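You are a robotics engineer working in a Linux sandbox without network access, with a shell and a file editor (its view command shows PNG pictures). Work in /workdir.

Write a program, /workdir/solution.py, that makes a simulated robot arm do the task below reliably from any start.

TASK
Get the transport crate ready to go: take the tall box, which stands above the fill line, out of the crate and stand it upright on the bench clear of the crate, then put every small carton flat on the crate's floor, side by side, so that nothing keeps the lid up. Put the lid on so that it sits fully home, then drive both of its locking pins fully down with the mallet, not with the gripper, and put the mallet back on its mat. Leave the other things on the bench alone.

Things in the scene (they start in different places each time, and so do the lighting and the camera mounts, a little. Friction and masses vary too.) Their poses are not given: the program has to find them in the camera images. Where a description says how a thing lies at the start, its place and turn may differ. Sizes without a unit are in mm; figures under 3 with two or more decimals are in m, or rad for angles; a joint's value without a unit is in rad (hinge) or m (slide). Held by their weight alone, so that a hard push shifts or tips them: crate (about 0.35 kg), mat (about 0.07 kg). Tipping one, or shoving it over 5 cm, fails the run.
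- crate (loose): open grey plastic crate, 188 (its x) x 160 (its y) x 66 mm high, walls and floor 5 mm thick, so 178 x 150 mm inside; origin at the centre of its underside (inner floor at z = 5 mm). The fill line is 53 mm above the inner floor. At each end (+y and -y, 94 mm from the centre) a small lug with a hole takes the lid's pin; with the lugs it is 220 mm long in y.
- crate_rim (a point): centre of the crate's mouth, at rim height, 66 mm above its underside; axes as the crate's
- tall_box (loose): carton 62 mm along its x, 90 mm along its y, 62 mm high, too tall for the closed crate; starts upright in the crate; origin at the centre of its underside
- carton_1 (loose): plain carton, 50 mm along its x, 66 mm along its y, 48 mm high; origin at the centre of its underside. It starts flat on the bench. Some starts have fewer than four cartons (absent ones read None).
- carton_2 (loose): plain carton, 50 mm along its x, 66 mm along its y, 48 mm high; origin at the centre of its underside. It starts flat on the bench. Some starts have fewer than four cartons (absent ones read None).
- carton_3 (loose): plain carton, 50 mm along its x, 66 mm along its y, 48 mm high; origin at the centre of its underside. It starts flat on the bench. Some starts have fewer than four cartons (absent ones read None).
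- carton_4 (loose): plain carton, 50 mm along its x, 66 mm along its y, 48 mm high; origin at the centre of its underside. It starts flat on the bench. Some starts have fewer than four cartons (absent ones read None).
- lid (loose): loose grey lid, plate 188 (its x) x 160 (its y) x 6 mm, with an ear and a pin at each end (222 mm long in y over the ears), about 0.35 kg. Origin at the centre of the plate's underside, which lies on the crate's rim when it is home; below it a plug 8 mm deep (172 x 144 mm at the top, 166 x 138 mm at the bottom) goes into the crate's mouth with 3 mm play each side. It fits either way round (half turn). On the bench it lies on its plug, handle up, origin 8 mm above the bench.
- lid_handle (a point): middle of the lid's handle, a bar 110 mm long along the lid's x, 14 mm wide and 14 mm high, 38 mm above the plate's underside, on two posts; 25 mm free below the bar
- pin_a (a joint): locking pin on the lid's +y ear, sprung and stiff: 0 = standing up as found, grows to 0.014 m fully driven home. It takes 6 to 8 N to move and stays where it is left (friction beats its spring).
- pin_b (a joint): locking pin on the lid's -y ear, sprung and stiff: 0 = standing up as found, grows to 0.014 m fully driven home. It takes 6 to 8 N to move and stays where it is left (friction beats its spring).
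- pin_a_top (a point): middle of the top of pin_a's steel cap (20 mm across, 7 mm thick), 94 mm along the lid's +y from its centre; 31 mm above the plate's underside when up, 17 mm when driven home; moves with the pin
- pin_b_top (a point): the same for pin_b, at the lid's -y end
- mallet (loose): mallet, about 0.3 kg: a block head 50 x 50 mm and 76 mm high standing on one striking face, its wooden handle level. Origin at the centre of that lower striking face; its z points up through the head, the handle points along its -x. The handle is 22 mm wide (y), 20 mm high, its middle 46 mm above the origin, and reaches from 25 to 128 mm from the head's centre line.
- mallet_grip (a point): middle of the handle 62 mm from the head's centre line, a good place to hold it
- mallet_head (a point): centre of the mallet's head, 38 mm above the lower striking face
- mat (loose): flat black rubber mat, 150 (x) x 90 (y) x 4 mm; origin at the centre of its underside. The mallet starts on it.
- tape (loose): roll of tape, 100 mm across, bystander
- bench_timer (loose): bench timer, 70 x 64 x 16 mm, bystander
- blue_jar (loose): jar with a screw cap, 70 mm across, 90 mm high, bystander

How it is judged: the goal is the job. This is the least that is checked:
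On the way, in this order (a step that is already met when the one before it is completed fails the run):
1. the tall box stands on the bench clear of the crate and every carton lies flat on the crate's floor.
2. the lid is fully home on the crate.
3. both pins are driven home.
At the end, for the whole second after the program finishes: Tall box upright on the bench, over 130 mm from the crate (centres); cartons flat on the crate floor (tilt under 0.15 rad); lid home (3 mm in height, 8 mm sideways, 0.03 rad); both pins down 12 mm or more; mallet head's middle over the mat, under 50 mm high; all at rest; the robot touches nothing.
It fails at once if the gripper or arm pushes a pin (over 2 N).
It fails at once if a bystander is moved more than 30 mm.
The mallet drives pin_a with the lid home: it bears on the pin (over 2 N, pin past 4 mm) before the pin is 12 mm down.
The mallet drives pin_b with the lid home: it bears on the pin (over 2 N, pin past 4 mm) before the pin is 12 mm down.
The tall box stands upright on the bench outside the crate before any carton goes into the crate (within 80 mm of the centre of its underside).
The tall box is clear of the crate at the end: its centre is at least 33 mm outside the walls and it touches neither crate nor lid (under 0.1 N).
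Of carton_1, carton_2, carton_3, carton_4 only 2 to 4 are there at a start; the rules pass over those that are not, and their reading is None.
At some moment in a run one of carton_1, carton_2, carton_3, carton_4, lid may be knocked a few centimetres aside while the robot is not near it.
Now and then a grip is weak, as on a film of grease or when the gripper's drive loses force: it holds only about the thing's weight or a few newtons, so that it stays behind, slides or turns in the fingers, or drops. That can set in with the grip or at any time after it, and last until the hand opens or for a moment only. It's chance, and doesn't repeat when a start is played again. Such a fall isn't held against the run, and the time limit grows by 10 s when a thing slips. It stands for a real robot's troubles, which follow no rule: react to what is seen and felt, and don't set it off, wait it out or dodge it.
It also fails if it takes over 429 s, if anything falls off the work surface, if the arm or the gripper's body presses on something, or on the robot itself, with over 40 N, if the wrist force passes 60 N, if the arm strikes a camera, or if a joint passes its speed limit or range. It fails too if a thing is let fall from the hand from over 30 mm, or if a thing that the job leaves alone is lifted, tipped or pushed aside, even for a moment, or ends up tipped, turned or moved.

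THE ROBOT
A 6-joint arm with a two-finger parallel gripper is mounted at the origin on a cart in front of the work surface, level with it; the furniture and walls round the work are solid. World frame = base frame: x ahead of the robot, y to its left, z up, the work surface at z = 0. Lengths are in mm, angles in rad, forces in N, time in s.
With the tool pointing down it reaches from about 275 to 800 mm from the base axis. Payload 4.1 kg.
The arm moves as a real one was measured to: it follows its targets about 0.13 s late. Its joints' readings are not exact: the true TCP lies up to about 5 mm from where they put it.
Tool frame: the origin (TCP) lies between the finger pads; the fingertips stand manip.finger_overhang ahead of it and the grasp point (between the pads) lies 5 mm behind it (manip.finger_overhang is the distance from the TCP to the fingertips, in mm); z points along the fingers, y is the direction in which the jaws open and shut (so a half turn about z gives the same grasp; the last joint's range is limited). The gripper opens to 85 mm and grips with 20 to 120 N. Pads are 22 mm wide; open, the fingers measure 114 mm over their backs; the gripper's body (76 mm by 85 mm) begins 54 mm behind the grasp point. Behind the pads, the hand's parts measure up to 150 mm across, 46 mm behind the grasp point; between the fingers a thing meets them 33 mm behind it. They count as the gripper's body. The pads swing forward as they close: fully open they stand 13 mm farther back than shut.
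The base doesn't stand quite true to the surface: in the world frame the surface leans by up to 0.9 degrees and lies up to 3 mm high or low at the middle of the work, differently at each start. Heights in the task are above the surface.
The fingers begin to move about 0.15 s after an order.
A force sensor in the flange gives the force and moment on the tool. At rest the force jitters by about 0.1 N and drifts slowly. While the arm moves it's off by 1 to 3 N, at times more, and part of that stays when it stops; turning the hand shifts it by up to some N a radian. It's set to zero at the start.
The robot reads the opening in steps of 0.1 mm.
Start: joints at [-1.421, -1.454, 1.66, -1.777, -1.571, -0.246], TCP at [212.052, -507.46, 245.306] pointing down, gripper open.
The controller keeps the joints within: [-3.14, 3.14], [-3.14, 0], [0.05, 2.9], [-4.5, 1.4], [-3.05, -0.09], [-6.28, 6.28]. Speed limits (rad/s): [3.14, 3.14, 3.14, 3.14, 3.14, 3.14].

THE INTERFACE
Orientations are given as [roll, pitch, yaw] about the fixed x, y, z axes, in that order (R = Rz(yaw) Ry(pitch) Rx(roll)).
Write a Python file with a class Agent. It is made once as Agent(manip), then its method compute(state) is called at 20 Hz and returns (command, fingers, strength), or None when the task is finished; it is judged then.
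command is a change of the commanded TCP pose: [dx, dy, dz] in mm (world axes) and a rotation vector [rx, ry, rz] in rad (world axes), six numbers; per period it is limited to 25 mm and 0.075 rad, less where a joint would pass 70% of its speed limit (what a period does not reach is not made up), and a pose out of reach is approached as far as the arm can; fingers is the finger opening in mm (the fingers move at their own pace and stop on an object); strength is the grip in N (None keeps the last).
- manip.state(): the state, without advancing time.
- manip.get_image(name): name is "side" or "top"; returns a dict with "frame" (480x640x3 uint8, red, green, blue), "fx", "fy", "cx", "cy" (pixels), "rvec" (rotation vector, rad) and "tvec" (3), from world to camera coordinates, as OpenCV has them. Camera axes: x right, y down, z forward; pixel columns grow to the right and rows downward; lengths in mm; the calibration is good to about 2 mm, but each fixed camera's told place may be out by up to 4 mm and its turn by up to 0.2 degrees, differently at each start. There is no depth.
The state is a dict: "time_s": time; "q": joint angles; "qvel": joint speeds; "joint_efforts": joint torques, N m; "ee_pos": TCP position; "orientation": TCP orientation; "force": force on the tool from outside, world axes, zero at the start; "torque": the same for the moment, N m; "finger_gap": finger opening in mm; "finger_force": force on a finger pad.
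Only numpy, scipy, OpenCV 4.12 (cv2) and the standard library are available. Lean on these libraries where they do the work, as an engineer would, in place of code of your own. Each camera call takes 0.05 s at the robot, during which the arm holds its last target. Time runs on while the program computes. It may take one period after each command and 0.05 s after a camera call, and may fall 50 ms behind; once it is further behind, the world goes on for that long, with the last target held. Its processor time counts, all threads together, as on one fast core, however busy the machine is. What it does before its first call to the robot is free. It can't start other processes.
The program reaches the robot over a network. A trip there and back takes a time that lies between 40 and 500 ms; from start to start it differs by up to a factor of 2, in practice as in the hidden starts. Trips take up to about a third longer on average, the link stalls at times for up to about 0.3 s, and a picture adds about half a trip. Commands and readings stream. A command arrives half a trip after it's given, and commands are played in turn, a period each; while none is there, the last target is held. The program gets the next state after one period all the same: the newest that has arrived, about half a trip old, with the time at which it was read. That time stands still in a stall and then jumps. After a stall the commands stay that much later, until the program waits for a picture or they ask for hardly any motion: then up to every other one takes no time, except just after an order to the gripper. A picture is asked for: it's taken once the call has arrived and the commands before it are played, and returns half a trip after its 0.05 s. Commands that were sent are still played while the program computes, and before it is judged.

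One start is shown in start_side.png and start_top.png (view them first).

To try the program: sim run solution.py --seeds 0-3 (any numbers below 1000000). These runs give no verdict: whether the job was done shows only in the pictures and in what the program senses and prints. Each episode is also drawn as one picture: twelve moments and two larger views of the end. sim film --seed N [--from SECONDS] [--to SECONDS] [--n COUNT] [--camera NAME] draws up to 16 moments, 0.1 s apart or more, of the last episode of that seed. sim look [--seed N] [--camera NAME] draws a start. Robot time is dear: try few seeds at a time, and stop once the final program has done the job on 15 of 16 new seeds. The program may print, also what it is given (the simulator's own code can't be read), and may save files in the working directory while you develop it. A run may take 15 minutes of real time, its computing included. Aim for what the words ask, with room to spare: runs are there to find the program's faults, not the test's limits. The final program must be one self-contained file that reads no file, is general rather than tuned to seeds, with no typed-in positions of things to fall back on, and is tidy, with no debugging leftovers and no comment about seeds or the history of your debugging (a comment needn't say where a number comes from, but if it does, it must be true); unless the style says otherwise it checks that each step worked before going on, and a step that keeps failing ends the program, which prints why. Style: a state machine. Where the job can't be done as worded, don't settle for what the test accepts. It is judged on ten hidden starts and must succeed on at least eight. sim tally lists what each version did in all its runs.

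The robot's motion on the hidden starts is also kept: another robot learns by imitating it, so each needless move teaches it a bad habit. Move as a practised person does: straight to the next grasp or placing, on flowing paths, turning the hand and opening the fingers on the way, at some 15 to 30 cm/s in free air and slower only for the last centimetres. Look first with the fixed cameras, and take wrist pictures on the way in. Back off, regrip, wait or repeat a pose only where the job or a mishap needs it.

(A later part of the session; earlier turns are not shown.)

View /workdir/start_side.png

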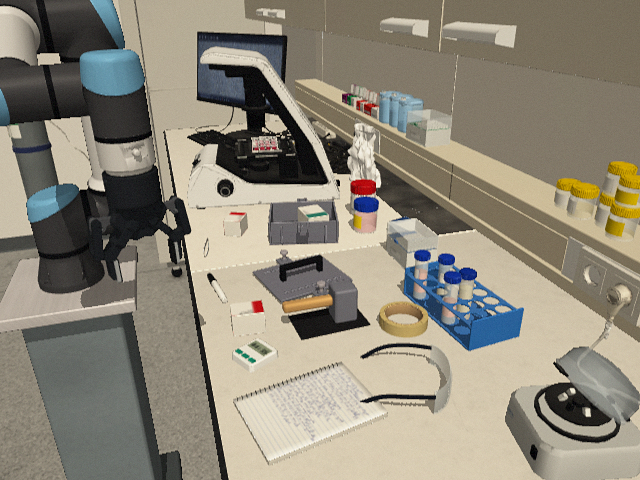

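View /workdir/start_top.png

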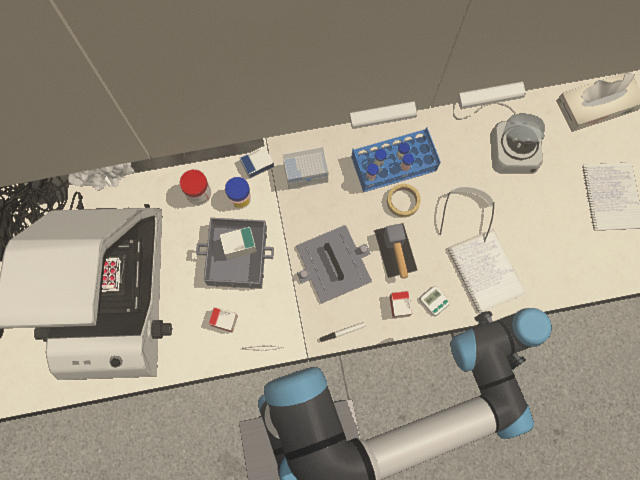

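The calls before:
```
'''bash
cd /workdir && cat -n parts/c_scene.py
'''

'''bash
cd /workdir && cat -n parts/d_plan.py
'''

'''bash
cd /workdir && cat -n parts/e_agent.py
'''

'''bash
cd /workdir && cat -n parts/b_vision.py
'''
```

```text
     1	# ---------------------------------------------------------------------------
     2	# The scene: where everything is
     3	# ---------------------------------------------------------------------------
     4	
     5	BULK_HEIGHT = 95  # assumed for large things that are no part of the job
     6	GOOD_FIT, SURE_FIT, FAIR_FIT = 0.75, 0.65, 0.55
     7	FAINT_FIT = 0.35  # what is left of a thing's edges in the arm's shadow
     8	ENOUGH_EDGE = 18  # with less expected in a picture, a thing counts as hidden
     9	MOVED = 4         # a smaller change of pose is taken for measuring noise
    10	SIDE_ON = 0.65    # greatest cosine to the line of sight of a direction in which a shift can be seen
    11	
    12	
    13	class Mishap(Exception):
    14	    """A step did not work; the message says what was noticed."""
    15	
    16	
    17	class Scene:
    18	    def __init__(self):
    19	        self.calibration = Calibration()
    20	        self.crate = self.box = self.lid = self.mat = self.mallet = None
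    21	        self.cartons = []
    22	        self.mallet_on_mat = None  # the mallet's first pose, in the mat's frame
    23	        self.backdrops = {}
    24	        self.from_clutter = self.from_bulk = self.shade = None
    25	
    26	    def things(self, without=None):
    27	        everything = [self.crate, self.box, self.lid, self.mat, self.mallet, *self.cartons]
    28	        return [thing for thing in everything if thing not in (None, without)]
    29	
    30	    def placed(self, without=None):
    31	        return [thing for thing in self.things(without) if not thing.lost]
    32	
    33	    def recalibrate(self, views, update, *measurements):
    34	        """Run a calibration update; the things stay where the top camera saw them."""
    35	        things = self.things()
    36	        pixels = [self.calibration.camera("top").project(thing.middle) for thing in things]
    37	        update(*measurements)
    38	        for thing, pixel in zip(things, pixels):
    39	            middle = self.calibration.camera("top").point_at(pixel, thing.middle[2])
    40	            thing.pose = nudged(thing.pose, middle - thing.middle)
    41	        for view in views:
    42	            view.camera = self.calibration.camera(view.name)
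    43	
    44	    # The first look
    45	
    46	    def discover(self, top, side):
    47	        """Find everything in a pair of pictures, with no idea yet of where it is."""
    48	        def found(shape, groups, reach, turn):
    49	            """The thing at the first group of guesses that leads to a good fit, or else at the best."""
    50	            best = Fit(None, 0.0, 0.0)
    51	            for guesses in groups:
    52	                best = best_fits([best, search(shape, guesses, [top], self.things(), reach, turn)], 1)[0]
    53	                if best.score > GOOD_FIT:
    54	                    break
    55	            return Thing(shape, best.pose, best.evidence) if best.score > FAIR_FIT else None
    56	
    57	        def required(shape, *where):
    58	            thing = found(shape, *where)
    59	            if thing is None:
    60	                raise Mishap(f"the {shape.name} is not in the picture")
    61	            return thing
    62	
    63	        def any_way_round(places, height):
    64	            return [turns_of(pose_of(place + height * UP), 6, np.pi) for place in places[:5]]
    65	
    66	        self.crate = self.box = self.lid = self.mat = self.mallet = None
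    67	        self.cartons = []
    68	        bands = [band for band, length, width in top.patches(GREEN, 67) if 45 < length < 110 and width > 15]
    69	        self.crate = required(CRATE, [turns_of(band, 6, np.pi) for band in bands], 70, 0.26)
    70	        self.box = required(TALL_BOX, [[pose @ pose_of((0, -31, CRATE_FLOOR)) for pose in turns_of(band, 4)]
    71	                                       for band in bands if self.is_over_crate(band[:3, 3])], 25, 0.3)
    72	        self.lid = required(LID, any_way_round(top.grey_areas(0.8, 170, self.things()), LID_PLUG), 35, 0.26)
    73	        self.mat = required(MAT, any_way_round(top.grey_areas(0.5, 115, self.things()), 0), 50, 0.26)
    74	        on_mat = self.mat.pose @ pose_of(MAT_HEIGHT * UP)
    75	        self.mallet = required(MALLET, [[pose @ pose_of((25, 0, 0)) for pose in turns_of(on_mat, 12)]], 50, 0.26)
    76	        for view, offset, turns, reach in ((top, -23, 4, 20), (side, 0, 8, 50)):
    77	            for band, length, width in view.patches(RED, 48):
    78	                unexplained = all(carton.solid.distance(band[:3, 3] + 40 * UP) > reach / 2 for carton in self.cartons)
    79	                if 35 < length < 130 and width > 10 and unexplained:
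    80	                    carton = found(CARTON, [[pose @ pose_of((0, offset, 0)) for pose in turns_of(band, turns)]], reach, 0.4)
    81	                    if carton and self.overlap(carton, carton.pose) < 2 * MOVED:
    82	                        self.cartons.append(carton)
    83	        if len(self.cartons) < 2:
    84	            raise Mishap("fewer than two cartons are in the picture")
    85	        self.find_surface(top, side)
    86	        for thing in self.things():
    87	            self.polish(thing, [top, side])
    88	        self.mallet_on_mat = np.linalg.inv(self.mat.pose) @ self.mallet.pose
    89	        self.map_clutter(top)
    90	        self.backdrops = {view.name: self.backdrop_of(view) for view in (top, side)}
    91	
    92	    def find_surface(self, top, side):
    93	        """Calibrate the bench's height and lean on the things that both cameras see well."""
    94	        sharp = (self.crate, self.box, self.lid, *self.cartons)
    95	        points, pixels = [], []
    96	        for thing in sharp:
    97	            thing.pose = refine(thing.shape, thing.pose, [top], self.things(thing), reaches=((1.5,),)).pose
    98	            for edges in visible_edges(thing.shape, thing.pose, [side], self.things(thing)):
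    99	                shift = picture_shift(side, *edges.in_picture(thing.pose), edges.taps, edges.weight, 5)
   100	                if shift is not None:
   101	                    points.append(thing.middle)
   102	                    pixels.append(side.camera.project(thing.middle) + shift)
   103	        if len(points) < 3:
   104	            raise Mishap("too few things show in the side picture to find the bench's height")
   105	        self.recalibrate([top, side], self.calibration.sight_things, np.array(points), pixels)
   106	
   107	    def polish(self, thing, views):
   108	        """Settle in both views what one leaves open: which side of its band a box is, where a handle ends."""
   109	        shape, others, guesses = thing.shape, self.things(thing), [thing.pose]
   110	        if shape in BOXES:
   111	            guesses.append(shape.twin(thing.pose))
   112	        elif shape is MALLET:
   113	            guesses.append(best_nearby(shape, thing.pose, views, others, steps(24, 1)[:, None] * thing.pose[:3, 0]).pose)
   114	        fits = [refine(shape, pose, views, others, reaches=((2, 1.5, 1.5),)) for pose in guesses]
   115	        thing.pose, _, thing.evidence = max(fits, key=lambda fit: fit.balance)
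   116	
   117	    def map_clutter(self, top):
   118	        """Map what else is on the bench: all that is dark, coloured or finely marked."""
   119	        tones = sample(top.tones, top.camera.project(area_grid(CELL)))
   120	        brightness = tones[..., 0]
   121	        marks = (cv2.morphologyEx(brightness, cv2.MORPH_BLACKHAT, np.ones((5, 5))) > 0.1).astype(np.uint8)
   122	        lines = cv2.HoughLinesP(marks, 1, np.pi / 360, 70, minLineLength=450 / CELL, maxLineGap=160 / CELL)
   123	        for x0, y0, x1, y1 in () if lines is None else lines[:, 0]:
   124	            if abs(x1 - x0) < 0.05 * abs(y1 - y0) and marks[:, x0 - 1:x0 + 2].any(1).mean() > 0.55:
   125	                cv2.line(marks, (x0, y0), (x1, y1), 0, 3)  # a joint between two bench tops
   126	        unexplained = ~top.covered_by(self.things())
   127	        coloured = np.linalg.norm(tones[..., 1:], axis=2) > 0.2
   128	        clutter = unexplained & ((marks > 0) | (brightness < 0.42) | coloured)
   129	        self.shade = unexplained & (brightness < 0.8)
   130	        covered = (clutter | self.shade).astype(np.float32)
   131	        beyond_edge = covered.mean(1) > 0.8
   132	        covered[beyond_edge] = 0
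   133	        bulk = cv2.dilate((cv2.blur(covered, (15, 15)) > 0.78).astype(np.uint8), np.ones((13, 13)))
   134	        clutter[beyond_edge] = clutter[[0, -1]] = clutter[:, [0, -1]] = True
   135	        self.from_clutter, self.from_bulk = distance_from(clutter), distance_from(bulk > 0)
   136	
   137	    def backdrop_of(self, view):
   138	        backdrop = cv2.blur(view.rgb, (3, 3))
   139	        for thing in self.things():
   140	            outline = cv2.convexHull(np.rint(view.camera.project(thing.outline)).astype(np.int32))
   141	            cv2.fillConvexPoly(backdrop, outline, WHITE)
   142	            cv2.polylines(backdrop, [outline], True, WHITE, 7)
   143	        return backdrop
   144	
   145	    # Later looks
   146	
   147	    def best_round(self, thing, views):
   148	        """The best level fit within a knock's reach of a thing's place."""
   149	        guesses = [nudged(thing.pose, 0, UP * yaw) for yaw in (0, -0.5, 0.5)]
   150	        return search(thing.shape, guesses, views, self.placed(thing), 60, 0.25)
   151	
   152	    def confirm(self, thing, side, tolerance=3 * MOVED):
   153	        """Mark a thing as lost if the side view belies its pose; that view is too poor in depth to give a new one."""
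   154	        shape, others = thing.shape, self.placed(thing)
   155	        here = refine(shape, thing.pose, [side], others, FIXED, ((1.5,),))
   156	        if here.expected < ENOUGH_EDGE or thing.doubted:
   157	            return
   158	        near, away = [here], []
   159	        if here.score < SURE_FIT:
   160	            for fit in refine(shape, thing.pose, [side], others, reaches=((2, 1.5),)), self.best_round(thing, [side]):
   161	                (away if shape.displacement(fit.pose, thing.pose) > tolerance else near).append(fit)
   162	        if any(fit.score > here.score + 0.15 and fit.evidence > max(here.evidence, ENOUGH_EDGE / 2) for fit in away):
   163	            thing.lost = thing.doubted = True
   164	        elif any(fit.score > FAINT_FIT for fit in near):
   165	            thing.evidence = max(thing.evidence, 1)
   166	        elif not self.is_over_crate(thing.middle):  # in there the hand's shadow can hide it
   167	            thing.lost = thing.doubted = True
   168	
   169	    def track(self, thing, top, side=None):
   170	        """Measure a thing's pose at and round its place; it is marked as lost if it is plainly not there."""
   171	        shape, others = thing.shape, self.placed(thing)
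   172	        if Edges(top, shape, thing.pose, others).weight.sum() < ENOUGH_EDGE:
   173	            if side and not thing.lost:
   174	                self.confirm(thing, side)
   175	            return
   176	        views = [top, side] if side else [top]
   177	        fit = refine(shape, thing.pose, views, others, reaches=((2, 1.5),))
   178	        if fit.score < GOOD_FIT:
   179	            nearby = self.best_round(thing, views)
   180	            if nearby.score > fit.score + 0.1 and nearby.evidence > fit.evidence and self.overlap(thing, nearby.pose) < 4:
   181	                fit = nearby
   182	        if shape.displacement(fit.pose, thing.pose) > MOVED / 2:
   183	            fit = refine(shape, fit.pose, views, others)
   184	        if side:
   185	            askew = refine(shape, fit.pose, views, others, FREE)
   186	            if askew.score > fit.score + 0.1 and shape.displacement(askew.pose, fit.pose) > MOVED:
   187	                fit = askew
   188	        moved = shape.displacement(fit.pose, thing.pose)
   189	        unsure = moved > 2 * MOVED or not thing.evidence
   190	        thing.lost = fit.score < (GOOD_FIT if thing.lost else SURE_FIT if unsure else FAIR_FIT)
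   191	        if not thing.lost and fit.score > SURE_FIT and (fit.evidence > thing.evidence or moved > MOVED / 2):
   192	            thing.pose, thing.evidence = fit.pose, fit.evidence
   193	
   194	    def follow(self, top, side, held=None, always_both=False):
   195	        """Measure all that is not held, what is newly placed in both views; returns whether anything has moved."""
   196	        before = {thing: thing.pose for thing in self.placed(held)}
   197	        packed = [carton for carton in self.cartons if carton is not held and self.is_packed(carton)]
   198	        covered = self.is_over_crate(self.lid.middle)
   199	
   200	        def measure(*things):
   201	            for thing in things:
   202	                if thing in before and not (covered and thing in packed):
   203	                    self.track(thing, top, side if always_both or not thing.evidence else None)
   204	
   205	        def has_moved(thing):
   206	            return thing in before and thing.shape.displacement(thing.pose, before[thing]) > MOVED
   207	
   208	        measure(self.lid, self.crate)
   209	        if has_moved(self.crate):
   210	            for carton in packed:
   211	                carton.pose = self.crate.pose @ np.linalg.inv(before[self.crate]) @ carton.pose
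   212	            measure(self.lid)
   213	        measure(self.box, self.mat, self.mallet, *sorted(self.cartons, key=lambda carton: carton.evidence))
   214	        return any(map(has_moved, before))
   215	
   216	    def pose_in_hand(self, thing, tool, side):
   217	        """The held thing's pose, which may have slid or turned between the pads; None if unclear."""
   218	        shape, others = thing.shape, self.placed(thing)
   219	        along, jaws, down, tcp = tool[:3].T
   220	        pads = tcp - 5 * down
   221	        sight = unit(tcp - side.camera.eye)
   222	        directions = [down, along] if abs(along @ sight) < SIDE_ON else [down]
   223	        slides = np.array([np.r_[direction, 0, 0, 0] for direction in directions]).T
   224	        freedom = np.c_[slides, np.r_[np.cross(jaws, thing.pose[:3, 3] - pads), jaws]]
   225	
   226	        def best_slide(guess):
   227	            """A bar or a handle can slide lengthwise too; anything can sink to the fingertips."""
   228	            lengthwise = along if shape in BOXES else guess[:3, 0]
   229	            reach = {MALLET: 64, LID: 16}.get(shape, 0) * (abs(lengthwise @ sight) < SIDE_ON)
   230	            across = np.cross(lengthwise, jaws)
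   231	            sunk = np.arange(-12 if shape is MALLET else -4, 28, 2)[:, None] * across * np.copysign(1, across @ down)
   232	            shifts = steps(reach, 4)[:, None, None] * lengthwise + sunk
   233	            return best_nearby(shape, guess, [side], others, shifts.reshape(-1, 3))
   234	
   235	        def best_at(pivots):
   236	            rough = best_fits([best_slide(swung(thing.pose, pads, pivot * jaws)) for pivot in pivots], 3)
   237	            return best_fits([refine(shape, fit.pose, [side], others, freedom) for fit in rough], 1)[0]
   238	
   239	        fit = refine(shape, thing.pose, [side], others, slides, ((2, 1.5),))
   240	        if fit.score < GOOD_FIT + 0.1:
   241	            shifted = best_at([0])
   242	            if shifted.score < (GOOD_FIT if shape is MALLET else FAIR_FIT):
   243	                shifted = best_at(steps(2.1 if shape is MALLET else 0.6, 0.15))
   244	            if shifted.score > fit.score + 0.12:
   245	                fit = shifted
   246	        if fit.score < FAINT_FIT and shape in BOXES:
   247	            fit = best_fits([refine(shape, pose, [side], others, slides) for pose in shape.look_alikes(thing.pose)], 1)[0]
   248	        unmoved = np.linalg.norm(apply(fit.pose, shape.core) - thing.middle) < 2 * MOVED
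   249	        return fit.pose if fit.score > (FAINT_FIT if unmoved else FAIR_FIT - 0.05) else None
   250	
   251	    def find_fallen(self, thing, top, side):
   252	        """Search for a lost thing in any attitude, first where its colour shows, then all round."""
   253	        shape, others = thing.shape, self.placed(thing)
   254	        if shape.cue is None:
   255	            spotted = top.grey_areas(0.8, shape.size[:2].mean(), others)
   256	        else:
   257	            spotted = [patch[:3, 3] for view in (top, side) for patch, length, _ in view.patches(shape.cue, 35)
   258	                       if 12 < length < 200]
   259	        seeds = [place for place in sorted(spotted, key=lambda place: np.linalg.norm(place - thing.middle))
   260	                 if all(other.solid.distance(place + 35 * UP) > 12 for other in others if other.shape is shape)]
   261	        around = sorted(level_shifts(70, 70), key=np.linalg.norm)
   262	        best = Fit(thing.pose, 0.0, 0.0)
   263	        for seed in seeds[:5] + [thing.middle * (1, 1, 0) + shift for shift in around]:
   264	            fit = self.fit_any_attitude(thing, seed, top, side, others)
   265	            if shape in BOXES and fit.score > FAINT_FIT:
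   266	                guesses = shape.look_alikes(fit.pose) + [shape.twin(fit.pose)]
   267	                fit = max((self.fit_freely(thing, pose, [top, side]) for pose in guesses), key=lambda f: f.balance)
   268	            best = best_fits([best, fit], 1)[0]
   269	            if best.score > GOOD_FIT - 0.05:
   270	                break
   271	        if best.score < FAIR_FIT:
   272	            raise Mishap(f"the {shape.name} cannot be found")
   273	        thing.pose, thing.evidence, thing.lost = best.pose, best.evidence, False
   274	        if not self.is_perched(thing):
   275	            thing.pose = self.lying_flush(thing)
   276	
   277	    def fit_freely(self, thing, guess, views):
   278	        """A fit in all six freedoms; it is marked down for showing little, and for reaching into something."""
   279	        fit = refine(thing.shape, guess, views, self.placed(thing), FREE, ((4, 3), (3, 2), (1.5, 1.5)))
   280	        return fit._replace(expected=fit.expected + 10 + 8 * max(0, self.overlap(thing, fit.pose) - 3))
   281	
   282	    def fit_any_attitude(self, thing, seed, top, side, others):
   283	        """The best fit near a place: every rest and yaw from above, then height and lean in both views."""
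   284	        shape, views = thing.shape, [top, side]
   285	        ray = unit(top.camera.eye - seed)
   286	        shifts = (level_shifts(8, 4)[:, None] + steps(20, 4)[:, None] * ray).reshape(-1, 3)
   287	        offset = shape.core - shape.solid.centre[-1] if shape is MALLET else np.zeros(3)
   288	
   289	        def closer(poses, keep):
   290	            rough = best_fits([best_nearby(shape, pose, views, others, shifts) for pose in poses], keep)
   291	            return best_fits([self.fit_freely(thing, fit.pose, views) for fit in rough], 3)
   292	
   293	        attitudes = [pose for up in shape.rests for pose in turns_of(levelled(np.eye(4), up), 12)]
   294	        guesses = [shape.resting(pose, seed + (pose[:3, :3] @ offset) * (1, 1, 0)) for pose in attitudes]
   295	        yaws = steps(0.2, min(0.17, 15 / shape.size.max()))
   296	        flat = best_fits([best_nearby(shape, pose, [top], others, level_shifts(42, 6), yaws) for pose in guesses], 8)
   297	        fits = closer([nudged(fit.pose, rise * ray) for fit in flat for rise in (15, 55)], 5)
   298	        if FAIR_FIT / 2 < fits[0].score < GOOD_FIT:
   299	            leans = [size * np.array([np.cos(a), np.sin(a), 0]) for size in (0.25, 0.55) for a in np.arange(8) * np.pi / 4]
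   300	            poses = [fit.pose for fit in fits] + [nudged(fit.pose, 25 * ray) for fit in flat[:2]]
   301	            fits += closer([swung(pose, apply(pose, shape.core), lean) for pose in poses for lean in leans], 6)
   302	        return best_fits(fits, 1)[0]
   303	
   304	    def overlap(self, thing, pose):
   305	        """How deep a thing at a pose would reach into the bench or another thing."""
   306	        points = apply(pose, np.vstack([thing.shape.outline, thing.shape.core]))
   307	        others = self.placed(thing)
   308	        into_others = -Solid.union([other.solid for other in others]).distance(points).min()
   309	        round_others = -thing.shape.solid.at(pose).distance(np.concatenate([o.outline for o in others])).min()
   310	        return max(into_others, round_others, -points[:, 2].min())
   311	
   312	    def floor_under(self, shape, place):
   313	        """The point on which a thing would come to rest if let down at a place."""
   314	        on_mat = (np.abs(apply(np.linalg.inv(self.mat.pose), place)[:2]) < MAT.size[:2] / 2).all()
   315	        in_crate = CRATE_RIM - LID_PLUG if shape is LID else CRATE_FLOOR
   316	        return np.r_[place[:2], in_crate if self.is_over_crate(place) else MAT_HEIGHT * on_mat]
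   317	
   318	    def is_over_crate(self, point):
   319	        return (np.abs(apply(np.linalg.inv(self.crate.pose), point)[:2]) < CRATE_INSIDE / 2 + 5).all()
   320	
   321	    def lying_flush(self, thing):
   322	        """The nearest pose in which a thing lies level on what is below it."""
   323	        level = levelled(thing.pose, thing.shape.nearest_rest(thing.pose))
   324	        return thing.shape.resting(level, self.floor_under(thing.shape, thing.middle))
   325	
   326	    def is_perched(self, thing):
   327	        """Whether a thing lies on or leans against another."""
   328	        return thing.shape.displacement(self.lying_flush(thing), thing.pose) > MOVED
   329	
   330	    def height_map(self, without, margin=12):
   331	        """The height of things over the bench, grown sideways by a margin; the crate counts as full."""
   332	        heights = np.where(self.from_bulk == 0, BULK_HEIGHT, 0).astype(np.float32)
   333	        crate = Solid.of(((-94, 94), (-80, 80), (0, CRATE_RIM), GREY)).at(self.crate.pose)
   334	        corners = Solid.union([crate] + [thing.solid for thing in self.things(without)]).corners()
   335	        for box in corners[corners[..., 2].max(1).argsort()]:
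   336	            paint(heights, box, box[:, 2].max())
   337	        size = 2 * (margin // CELL) + 1
   338	        return cv2.dilate(heights, cv2.getStructuringElement(cv2.MORPH_ELLIPSE, (size, size)))
   339	
   340	    # What is done
   341	
   342	    def in_crate_frame(self, thing):
   343	        return np.linalg.inv(self.crate.pose) @ thing.pose
   344	
   345	    def is_packed(self, carton):
   346	        local = self.in_crate_frame(carton)
   347	        return local[2, 2] > np.cos(0.1) and abs(local[2, 3] - CRATE_FLOOR) < 4 and self.is_over_crate(carton.middle)
   348	
   349	    def box_is_out(self):
   350	        local = self.in_crate_frame(self.box)
   351	        return (local[2, 2] > np.cos(0.06) and abs(local[2, 3]) < 3 and np.hypot(*local[:2, 3]) > 150
   352	                and self.crate.solid.distance(self.box.outline).min() > 10
   353	                and self.from_clutter[cells_of(self.box.outline)].min() > 0)
   354	
   355	    def lid_is_home(self):
   356	        local = self.in_crate_frame(self.lid)
   357	        return (local[2, 2] > np.cos(0.025) and abs(local[2, 3] - CRATE_RIM) < 2.5
   358	                and np.abs(local[:2, 3]).max() < 4.5 and abs(local[1, 0]) < 0.05)
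   359	
   360	    def mallet_is_on_mat(self):
   361	        head = apply(np.linalg.inv(self.mat.pose), self.mallet.middle)
   362	        return self.mallet.pose[2, 2] > np.cos(0.1) and (np.abs(head[:2]) < MAT.size[:2] / 2 - 8).all() and head[2] < 46
   363	
   364
```

```text
     1	# ---------------------------------------------------------------------------
     2	# Planning: paths
     3	# ---------------------------------------------------------------------------
     4	
     5	PERIOD = 0.05
     6	SPEED, LIFT_SPEED, TURN_SPEED, ACCELERATION = 255, 210, 1.15, 850
     7	HEADROOM = 15       # kept above known things while moving sideways
     8	CRUISE_HEIGHT = 60  # kept above the bench away from both ends of a move
     9	
    10	
    11	def ease(distance, speed, acceleration, at_least=0.0):
    12	    """Progress from 0 to 1, one value per period: smooth ramps to and from a cruising speed."""
    13	    ramp = np.pi / 2 * speed / acceleration
    14	    seconds = distance / speed + ramp if distance > speed * ramp else np.sqrt(2 * np.pi * distance / acceleration)
    15	    seconds = max(seconds, at_least, PERIOD)
    16	    count = int(np.ceil(seconds / PERIOD))
    17	    t = (np.arange(count) + 0.5) / count
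    18	    rate = np.sin(np.pi / 2 * np.minimum(np.minimum(t, 1 - t) * seconds / min(ramp, seconds / 2), 1)) ** 2
    19	    return np.r_[0, np.cumsum(rate) / rate.sum()]
    20	
    21	
    22	def free_height(heights, tool, body, floor=0.0):
    23	    """The lowest TCP height at which points fixed to the tool keep their headroom."""
    24	    points = apply(tool, body)
    25	    return (np.maximum(heights[cells_of(points)] + HEADROOM, floor) - points[:, 2]).max() + tool[2, 3]
    26	
    27	
    28	def arch(start, goal, heights, body):
    29	    """Tool poses from start to goal: rising, crossing and sinking overlap as far as there is room."""
    30	    span, turn = (goal - start)[:3, 3] * (1, 1, 0), turn_between(start, goal)
    31	    size = np.linalg.norm(span) + 60 * np.linalg.norm(turn)
    32	    if size < 2:
    33	        shift = (goal - start)[:3, 3]
    34	        progress = ease(np.linalg.norm(shift), LIFT_SPEED, ACCELERATION / 2)
    35	        return [nudged(start, u * shift, u * turn) for u in progress[1:]]
    36	    marks = np.linspace(0, 1, int(size / 8) + 2)
    37	    needed = np.array([free_height(heights, nudged(start, u * span, u * turn), body,
    38	                                   min(CRUISE_HEIGHT, 1.6 * size * min(u, 1 - u))) for u in marks])
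    39	    ends = start[2, 3], goal[2, 3]
    40	    top = max(ends) if max(ends) >= needed.max() and size < 60 else max(*ends, needed.max() + 10)
    41	    least = ease(np.linalg.norm(turn * (1.6, 1.6, 1)), TURN_SPEED, 4 * TURN_SPEED).size * PERIOD
    42	    across = ease(np.linalg.norm(span), SPEED, ACCELERATION, least)
    43	
    44	    def climb(height, needed):
    45	        """Heights from one end up to the top, and how many periods of that come before crossing."""
    46	        limit = np.where(across * size > 1, np.interp(across, marks, needed), -np.inf)
    47	        share = (top - height) / (2 * top - sum(ends) + 1e-6) * len(across) * PERIOD
    48	        options = []
    49	        for seconds in (share, share / 1.5, 0):
    50	            z = height + (top - height) * ease(top - height, LIFT_SPEED, ACCELERATION, seconds)
    51	            lead = next(k for k in range(len(z))
    52	                        if (z[np.minimum(k + np.arange(len(across)), len(z) - 1)] >= limit - 0.01).all())
    53	            options.append((z, lead))
    54	        return min(options, key=lambda option: option[1])
    55	
    56	    (up, before), (down, after) = climb(ends[0], needed), climb(ends[1], needed[::-1])
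    57	    count = max(before + len(across) + after, len(up) + len(down) - 4)
    58	    tick = np.arange(1, count)
    59	    z = np.interp(tick, np.arange(len(up)), up) + np.interp(count - 1 - tick, np.arange(len(down)), down) - top
    60	    progress = np.interp(tick, np.linspace(before, count - 1 - after, len(across)), across)
    61	    return [nudged(start, u * span + (h - ends[0]) * UP, u * turn) for u, h in zip(progress, z)]
    62	
    63	
    64	def vantage(scene, things, tool, q, least_distance):
    65	    """The nearest high tool pose in which the arm hides the places of some things from neither camera."""
    66	    points = np.concatenate([thing.middle * (1, 1, 0) + level_shifts(100, 50) + 40 * UP for thing in things])
    67	    eyes = [scene.calibration.camera(name).eye for name in ("top", "side")]
    68	    spots = area_grid(60, 180).reshape(-1, 3)
    69	    radius, distance = np.hypot(*spots[:, :2].T), np.linalg.norm(spots - tool[:3, 3], axis=1)
    70	    usable = (radius > REACH[0] + 50) & (radius < REACH[1] - 80) & (distance >= least_distance)
    71	    usable &= scene.from_bulk[cells_of(spots)] > WRIST_ROOM
    72	    best, fewest = None, np.inf
    73	    for spot in spots[usable][distance[usable].argsort()]:
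    74	        pose = nudged(levelled(tool, -UP), spot - tool[:3, 3])
    75	        arm = arm_solid(link_frames(joints_for(pose, q)), FULL_OPENING)
    76	        hidden = sum(np.isfinite(arm.trace(eye, unit(points - eye))[0]).sum() for eye in eyes)
    77	        if hidden < fewest:
    78	            best, fewest = pose, hidden
    79	        if hidden == 0:
    80	            break
    81	    return best
    82	
    83	
    84	# ---------------------------------------------------------------------------
    85	# Planning: how to hold a thing and where to put it
    86	# ---------------------------------------------------------------------------
    87	
    88	LET_GO_HEIGHT = 3.5  # the arm is too stiff to feel its way down, so things are let go just above their place
    89	WRIST_ROOM = 110     # kept between the wrist's axis and large bystanders
    90	BEVEL = 1.5          # the fingers' backs are bevelled at the tip, and need less room than the pads
    91	MOST_LEAN = 0.9      # of the hand, when a toppled thing is stood up
    92	SLIGHT_LEAN = 0.3    # of the hand, at a thing's final place
    93	
    94	
    95	@dataclass
    96	class Job:
    97	    """Moving one thing: how to hold it and where it goes."""
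    98	    thing: Thing
    99	    grasp: np.ndarray  # the tool's pose in the thing's frame
   100	    width: float
   101	    opening: float
   102	    goal: np.ndarray = None
   103	    shifts_in_hand: int = 0
   104	    seen_in_survey: bool = False
   105	
   106	    def lean(self, up):
   107	        """The hand's angle from the vertical when the given direction of the thing points up."""
   108	        return np.arccos(np.clip(-self.grasp[:3, 2] @ up, -1, 1))
   109	
   110	    def possible_rests(self):
   111	        """The ways in which the thing can be set down as it is held, the nearest to upright first."""
   112	        rests = self.thing.shape.rests
   113	        return sorted((up for up in rests if self.lean(up) < MOST_LEAN), key=lambda up: (rests[up], self.lean(up)))
   114	
   115	    def regrasps_left(self):
   116	        """How many more grasps it takes, after this one, to bring the thing to its final place."""
   117	        shape = self.thing.shape
   118	        if self.lean(UP) < SLIGHT_LEAN and (shape is not CARTON or abs(self.grasp[0, 1]) > 0.9):
   119	            return 0
   120	        return 1 + min((shape.rests[up] for up in self.possible_rests()), default=len(shape.rests))
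   121	
   122	
   123	def room_for_hand(tool, gap, things):
   124	    """The least distance from the hand to the things and the bench."""
   125	    hand = hand_solid(gap).at(tool)
   126	    room = hand.corners()[..., 2].min()
   127	    near = [thing for thing in things if np.linalg.norm(thing.outline - tool[:3, 3], axis=1).min() < 180]
   128	    if near:
   129	        fingers = hand.only(slice(4)).edge_points(8)[0]
   130	        room = min(room, hand.distance(np.concatenate([thing.outline for thing in near])).min(),
   131	                   Solid.union([thing.solid for thing in near]).distance(fingers).min())
   132	    return room
   133	
   134	
   135	def arm_fits(scene, tool, q, without):
   136	    """Whether the arm reaches a tool pose, and with a leaning hand has room for its wrist."""
   137	    q = joints_for(tool, q)
   138	    frames = link_frames(q)
   139	    wrist = frames[4, :3, 3]
   140	    if (np.linalg.norm(frames[-1, :3, 3] - tool[:3, 3]) > 2 or np.hypot(*wrist[:2]) < REACH[0] - 10
   141	            or (q < JOINT_LIMITS[:, 0] + 0.15).any() or (q > JOINT_LIMITS[:, 1] - 0.15).any()):
   142	        return False
   143	    if -tool[2, 2] > np.cos(SLIGHT_LEAN):
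   144	        return True
   145	    points = arm_solid(frames, 0).only([1, 2, 3, -1]).edge_points(30)[0]
   146	    return ((points[:, 2] > scene.height_map(without, 4)[cells_of(points)] + 5).all()
   147	            and scene.from_bulk[cells_of(wrist)] > WRIST_ROOM / 2)
   148	
   149	
   150	def grasp_options(shape):
   151	    """Every way of holding a thing: the tool's pose in its frame, the width gripped, and a dislike."""
   152	    def pinch(point, jaws, approach, width, depth):
   153	        pose = pose_of(point + approach * (depth - fingertip_reach(width)))
   154	        pose[:3, :3] = np.stack([np.cross(jaws, approach), jaws, approach], 1)
   155	        return pose, width
   156	
   157	    def round_about(jaws):
   158	        first = -UP if jaws[2] == 0 else np.array([1.0, 0, 0])
   159	        return [np.cos(a) * first + np.sin(a) * np.cross(jaws, first) for a in np.arange(16) * np.pi / 8]
   160	
   161	    x, y, z = np.eye(3)
   162	    if shape is LID:
   163	        yield *pinch(LID_BAR * z, y, -z, 14, 19), 0
   164	    elif shape is MALLET:
   165	        for (jaws, width), outwards in product(((y, 22), (z, 20)), (0, 22, 44)):
   166	            for approach in round_about(jaws):
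   167	                yield *pinch(MALLET_GRIP - outwards * x, jaws, approach, width, 15), outwards / 40
   168	    else:
   169	        for jaws, width in zip((x, y, z), shape.size.round()):
   170	            for approach, aside in product(round_about(jaws), (0, -6, 6, -12, 12)) if width < FULL_OPENING else ():
   171	                point = shape.core + aside * np.cross(jaws, approach)
   172	                yield *pinch(point, jaws, approach, width, 20 - shape.size[2] / 2), abs(aside) / 25
   173	
   174	
   175	def jobs_for(thing, pose):
   176	    """The ways of grasping a thing at a pose with their costs, cheapest first: few regrasps, an upright hand."""
   177	    options = []
   178	    for grasp, width, dislike in grasp_options(thing.shape):
   179	        job = Job(thing, grasp, width, width)
   180	        lean = job.lean(pose[2, :3])
   181	        if lean < MOST_LEAN:
   182	            next_lean = job.lean(job.possible_rests()[0]) if job.possible_rests() else MOST_LEAN
   183	            options.append((5 * job.regrasps_left() + 2 * max(lean, next_lean) + dislike, job))
   184	    return sorted(options, key=lambda option: option[0])
   185	
   186	
   187	def plan_job(scene, thing, tool, q):
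   188	    """The best way to move a thing on, and its merit: a cheap grasp with room for error."""
   189	    others, best, best_merit = scene.things(thing), None, -np.inf
   190	    for cost, job in jobs_for(thing, thing.pose):
   191	        if 2 - cost <= best_merit:
   192	            break
   193	        turns = [turn_between(tool, thing.pose @ grasp) for grasp in (job.grasp, job.grasp @ HALF_TURN)]
   194	        if np.argmin([np.linalg.norm(turn) + 3 * max(0, abs(q[5] - turn[2]) - 3) for turn in turns]):
   195	            job.grasp = job.grasp @ HALF_TURN
   196	        room = -np.inf
   197	        for spare in (15, 11, 8, 6, 5, 4, 3, 2):
   198	            if room < spare and job.width + 2 * spare <= FULL_OPENING:
   199	                outside = room_for_hand(thing.pose @ job.grasp, job.width + 2 * spare, others) + BEVEL
   200	                if min(spare, outside) > room:
   201	                    room, job.opening = min(spare, outside), job.width + 2 * spare
   202	        merit = min(room / 3, 2) - cost
   203	        palm = hand_solid(job.width).only(slice(4, None)).at(job.grasp)
   204	        if (room > 1 and merit > best_merit and palm.distance(thing.shape.outline).min() > 0
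   205	                and arm_fits(scene, thing.pose @ job.grasp, q, thing)):
   206	            job.goal = plan_goal(scene, job, q)
   207	            if job.goal is not None:
   208	                best, best_merit = job, merit
   209	    return best, best_merit
   210	
   211	
   212	def plan_goal(scene, job, q):
   213	    """Where the thing goes as it is held: its final place, or else the bench, as upright as can be."""
   214	    thing, shape = job.thing, job.thing.shape
   215	
   216	    def candidates():
   217	        if shape is LID:
   218	            yield from both_ways(scene.crate.pose @ pose_of(CRATE_RIM * UP), thing.pose)
   219	        if shape is CARTON and job.regrasps_left() == 0:
   220	            slot = next_slot(scene, thing)
   221	            yield from () if slot is None else both_ways(slot, thing.pose)
   222	        if shape is MALLET and job.lean(UP) < MOST_LEAN:
   223	            first = scene.mat.pose @ scene.mallet_on_mat
   224	            yield from (nudged(first, 0, UP * turn) for turn in sorted(steps(np.pi, np.pi / 4), key=abs))
   225	        for up in job.possible_rests() if shape is not LID else ():
   226	            yield from free_spots(scene, job, levelled(thing.pose, up))
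   227	
   228	    def hand_fits(tool, gap, room):
   229	        return room_for_hand(tool, gap, scene.things(thing)) > room and arm_fits(scene, tool, q, thing)
   230	
   231	    def leads_on(goal):
   232	        """Whether from there one of the best few grasps can bring the thing nearer to upright."""
   233	        left = shape.rests[shape.nearest_rest(goal)]
   234	        return left == 0 or any(then.regrasps_left() <= left and hand_fits(goal @ then.grasp, then.width + 12, 4)
   235	                                for _, then in jobs_for(thing, goal)[:4])
   236	
   237	    return next((goal for goal in candidates()
   238	                 if hand_fits(nudged(goal @ job.grasp, LET_GO_HEIGHT * UP), job.width, 1.5) and leads_on(goal)), None)
   239	
   240	
   241	def both_ways(goal, pose):
   242	    """A goal and its half turn, the one nearer in turn to a pose first."""
   243	    return sorted([goal, goal @ HALF_TURN], key=lambda option: angle_between(option, pose))
   244	
   245	
   246	def crate_slots(scene):
   247	    """The cartons' places: two rows along the crate's y, with room for fingers beside each."""
   248	    paired = [(35, 36.2), (35, -36.2), (-35, 36.2), (-35, -36.2)]
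   249	    layout = {2: [(35, 0), (-35, 0)], 3: paired[:2] + [(-35, 0)]}.get(len(scene.cartons), paired)
   250	    facing = np.sign(scene.crate.pose[0, 0])
   251	    return [scene.crate.pose @ pose_of((x * facing, y * facing, CRATE_FLOOR)) for x, y in layout]
   252	
   253	
   254	def is_out_of_line(scene, carton):
   255	    return all(CARTON.displacement(carton.pose, both_ways(slot, carton.pose)[0]) > MOVED for slot in crate_slots(scene))
   256	
   257	
   258	def next_slot(scene, carton):
   259	    """A place in the crate for a carton that leaves room for those still to come; None if there is none."""
   260	    inside = [other for other in scene.cartons if other is not carton and scene.is_over_crate(other.middle)]
   261	    to_come = len(scene.cartons) - len(inside)
   262	    walls = Solid.union([thing.solid for thing in [scene.crate] + inside]).only(slice(1, None))
   263	    grasp, width, _ = next(grasp_options(CARTON))
   264	
   265	    def is_free(slot):
   266	        return (walls.distance(apply(slot, CARTON.outline)).min() > 4
   267	                and room_for_hand(nudged(slot @ grasp, LET_GO_HEIGHT * UP), width, [scene.crate] + inside) > 3)
   268	
   269	    free = [slot for slot in crate_slots(scene) if is_free(slot)]
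   270	    return free[0] if len(free) >= to_come else makeshift_slot(scene, inside, to_come)
   271	
   272	
   273	def makeshift_slot(scene, inside, to_come):
   274	    """With cartons out of line in the crate: the first place of a packing that works from one corner."""
   275	    middle, floor = CRATE_INSIDE // 2, np.ones(CRATE_INSIDE, np.uint8)
   276	    for other in inside:
   277	        outline = apply(scene.in_crate_frame(other), CARTON.outline)[:, :2] + middle
   278	        cv2.fillConvexPoly(floor, cv2.convexHull(np.rint(outline[:, ::-1]).astype(np.int32)), 0)
   279	    for margin, corner, order in product((5, 3.5), product((1, -1), repeat=2), ((0, 1), (1, 0))):
   280	        free, slots = floor.copy(), []
   281	        for crosswise in np.repeat(order, to_come):
   282	            body, fingers = (np.roll(size, crosswise) for size in (CARTON.size[:2].round(), (CARTON.size[0] + 29, 22)))
   283	            fits = np.argwhere(np.logical_and(*(
   284	                cv2.erode(free, np.ones((size + 2 * margin).astype(int) | 1), borderValue=0) for size in (body, fingers))))
   285	            if len(fits) and len(slots) < to_come:
   286	                place = fits[(fits @ corner).argmax()]
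   287	                low, high = (place - body / 2).astype(int), (place + body / 2).astype(int)
   288	                free[low[0]:high[0], low[1]:high[1]] = 0
   289	                slots.append(flat_pose(*(place - middle), CRATE_FLOOR, crosswise * np.pi / 2))
   290	        if len(slots) == to_come:
   291	            return scene.crate.pose @ slots[0]
   292	    return None
   293	
   294	
   295	def free_spots(scene, job, attitude):
   296	    """Poses on the open bench, the best first: clear of all else and not far to carry."""
   297	    thing, shape = job.thing, job.thing.shape
   298	    taken = np.zeros(scene.shade.shape, np.uint8)
   299	    for other in scene.things(thing):
   300	        finger_room = (16, 0, 0) if other.shape is CARTON else 0
   301	        for box in other.solid._replace(half=other.solid.half + finger_room).corners():
   302	            paint(taken, box, 1)
   303	    from_things = np.minimum(distance_from(taken > 0), scene.from_bulk - 10)
   304	    places = area_grid(8).reshape(-1, 3)
   305	    radius, cells = np.hypot(*places[:, :2].T), cells_of(places)
   306	    places = places[(radius > REACH[0] + 30) & (radius < REACH[1] - 30) & (scene.from_bulk[cells] > 85)
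   307	                    & (np.minimum(from_things, scene.from_clutter)[cells] > 28)
   308	                    & (np.linalg.norm(places - scene.crate.pose[:3, 3], axis=1) > 165)]
   309	    fingers = apply(job.grasp, hand_solid(job.width + 16).only(slice(2)).corners().reshape(-1, 3))
   310	    widest = np.pi / 2 if job.lean(UP) < SLIGHT_LEAN else np.pi
   311	    near_edge = np.maximum(0, AREA_X[0] + 160 - places[:, 0])
   312	    ranked = []
   313	    for turn in steps(widest, widest / 4) if len(places) else ():
   314	        pose = shape.resting(nudged(attitude, 0, UP * turn), np.zeros(3))
   315	        footprint = np.unique(apply(pose, shape.outline)[:, :2].round(), axis=0)
   316	        footprint = np.concatenate([footprint, footprint / 2])
   317	        under, beside = (cells_of(places[:, None, :2] + xy) for xy in (footprint, apply(pose, fingers)[:, :2]))
   318	        to_clutter = scene.from_clutter[under].min(1)
   319	        to_things = np.minimum(from_things[under].min(1), from_things[beside].min(1) + 8)
   320	        merit = (np.minimum(to_clutter, 20) + np.minimum(to_things, 40) - 20 * scene.shade[under].mean(1)
   321	                 - 0.04 * np.linalg.norm(places - thing.middle, axis=1) - 3 * abs(turn) - 0.2 * near_edge)
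   322	        merit[(to_clutter < 8) | (to_things < 16)] = -np.inf
   323	        for _ in range(4):
   324	            k = merit.argmax()
   325	            if np.isfinite(merit[k]):
   326	                ranked.append((merit[k], nudged(pose, places[k])))
   327	                merit[np.linalg.norm(places - places[k], axis=1) < 60] = -np.inf
   328	    return (pose for _, pose in sorted(ranked, key=lambda entry: -entry[0]))
   329	
   330	
   331	def way_out(scene, thing):
   332	    """The shift that takes a thing from under one of the crate's lugs; zero if it is free to rise."""
   333	    lugs = scene.crate.solid.only(slice(5, None))
   334	    top = thing.outline[:, 2].max()
   335	    if top > CRATE_RIM:
   336	        return np.zeros(3)
   337	    raised = nudged(thing.pose, (CRATE_RIM - top) * UP)
   338	    outwards = scene.crate.pose[:3, 1] * np.sign(scene.in_crate_frame(thing)[1, 3])
   339	    points = lugs.edge_points(4)[0]
   340	    return next((distance * outwards for distance in range(0, 40, 2)
   341	                 if thing.shape.solid.at(nudged(raised, distance * outwards)).distance(points).min() > 2), np.zeros(3))
   342	
   343	
   344	def plan_strike(scene, job, pins, q):
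   345	    """The mallet's pose on the first of the pins, turned so that at all of them it shows and has room."""
   346	    level = levelled(job.thing.pose, UP)
   347	
   348	    def cost(turn):
   349	        total = abs(turn)
   350	        for pin in pins:
   351	            tool = MALLET.resting(nudged(level, 0, UP * turn), pin - (PIN_STROKE + 3) * UP) @ job.grasp
   352	            total += max(0, WRIST_ROOM - scene.from_bulk[cells_of(tool[:3, 3])]) / 20
   353	            total += abs(tool[:3, 0] @ unit(pin - scene.calibration.camera("side").eye)) > SIDE_ON
   354	            total += 10 * (room_for_hand(tool, job.width, scene.things(job.thing)) < 6)
   355	            total += 10 * (not arm_fits(scene, tool, q, job.thing))
   356	        return total
   357	
   358	    turn = 0 if cost(0) == 0 else min(steps(np.pi, np.pi / 8), key=cost)
   359	    return MALLET.resting(nudged(level, 0, UP * turn), pins[0])
   360	
   361
```

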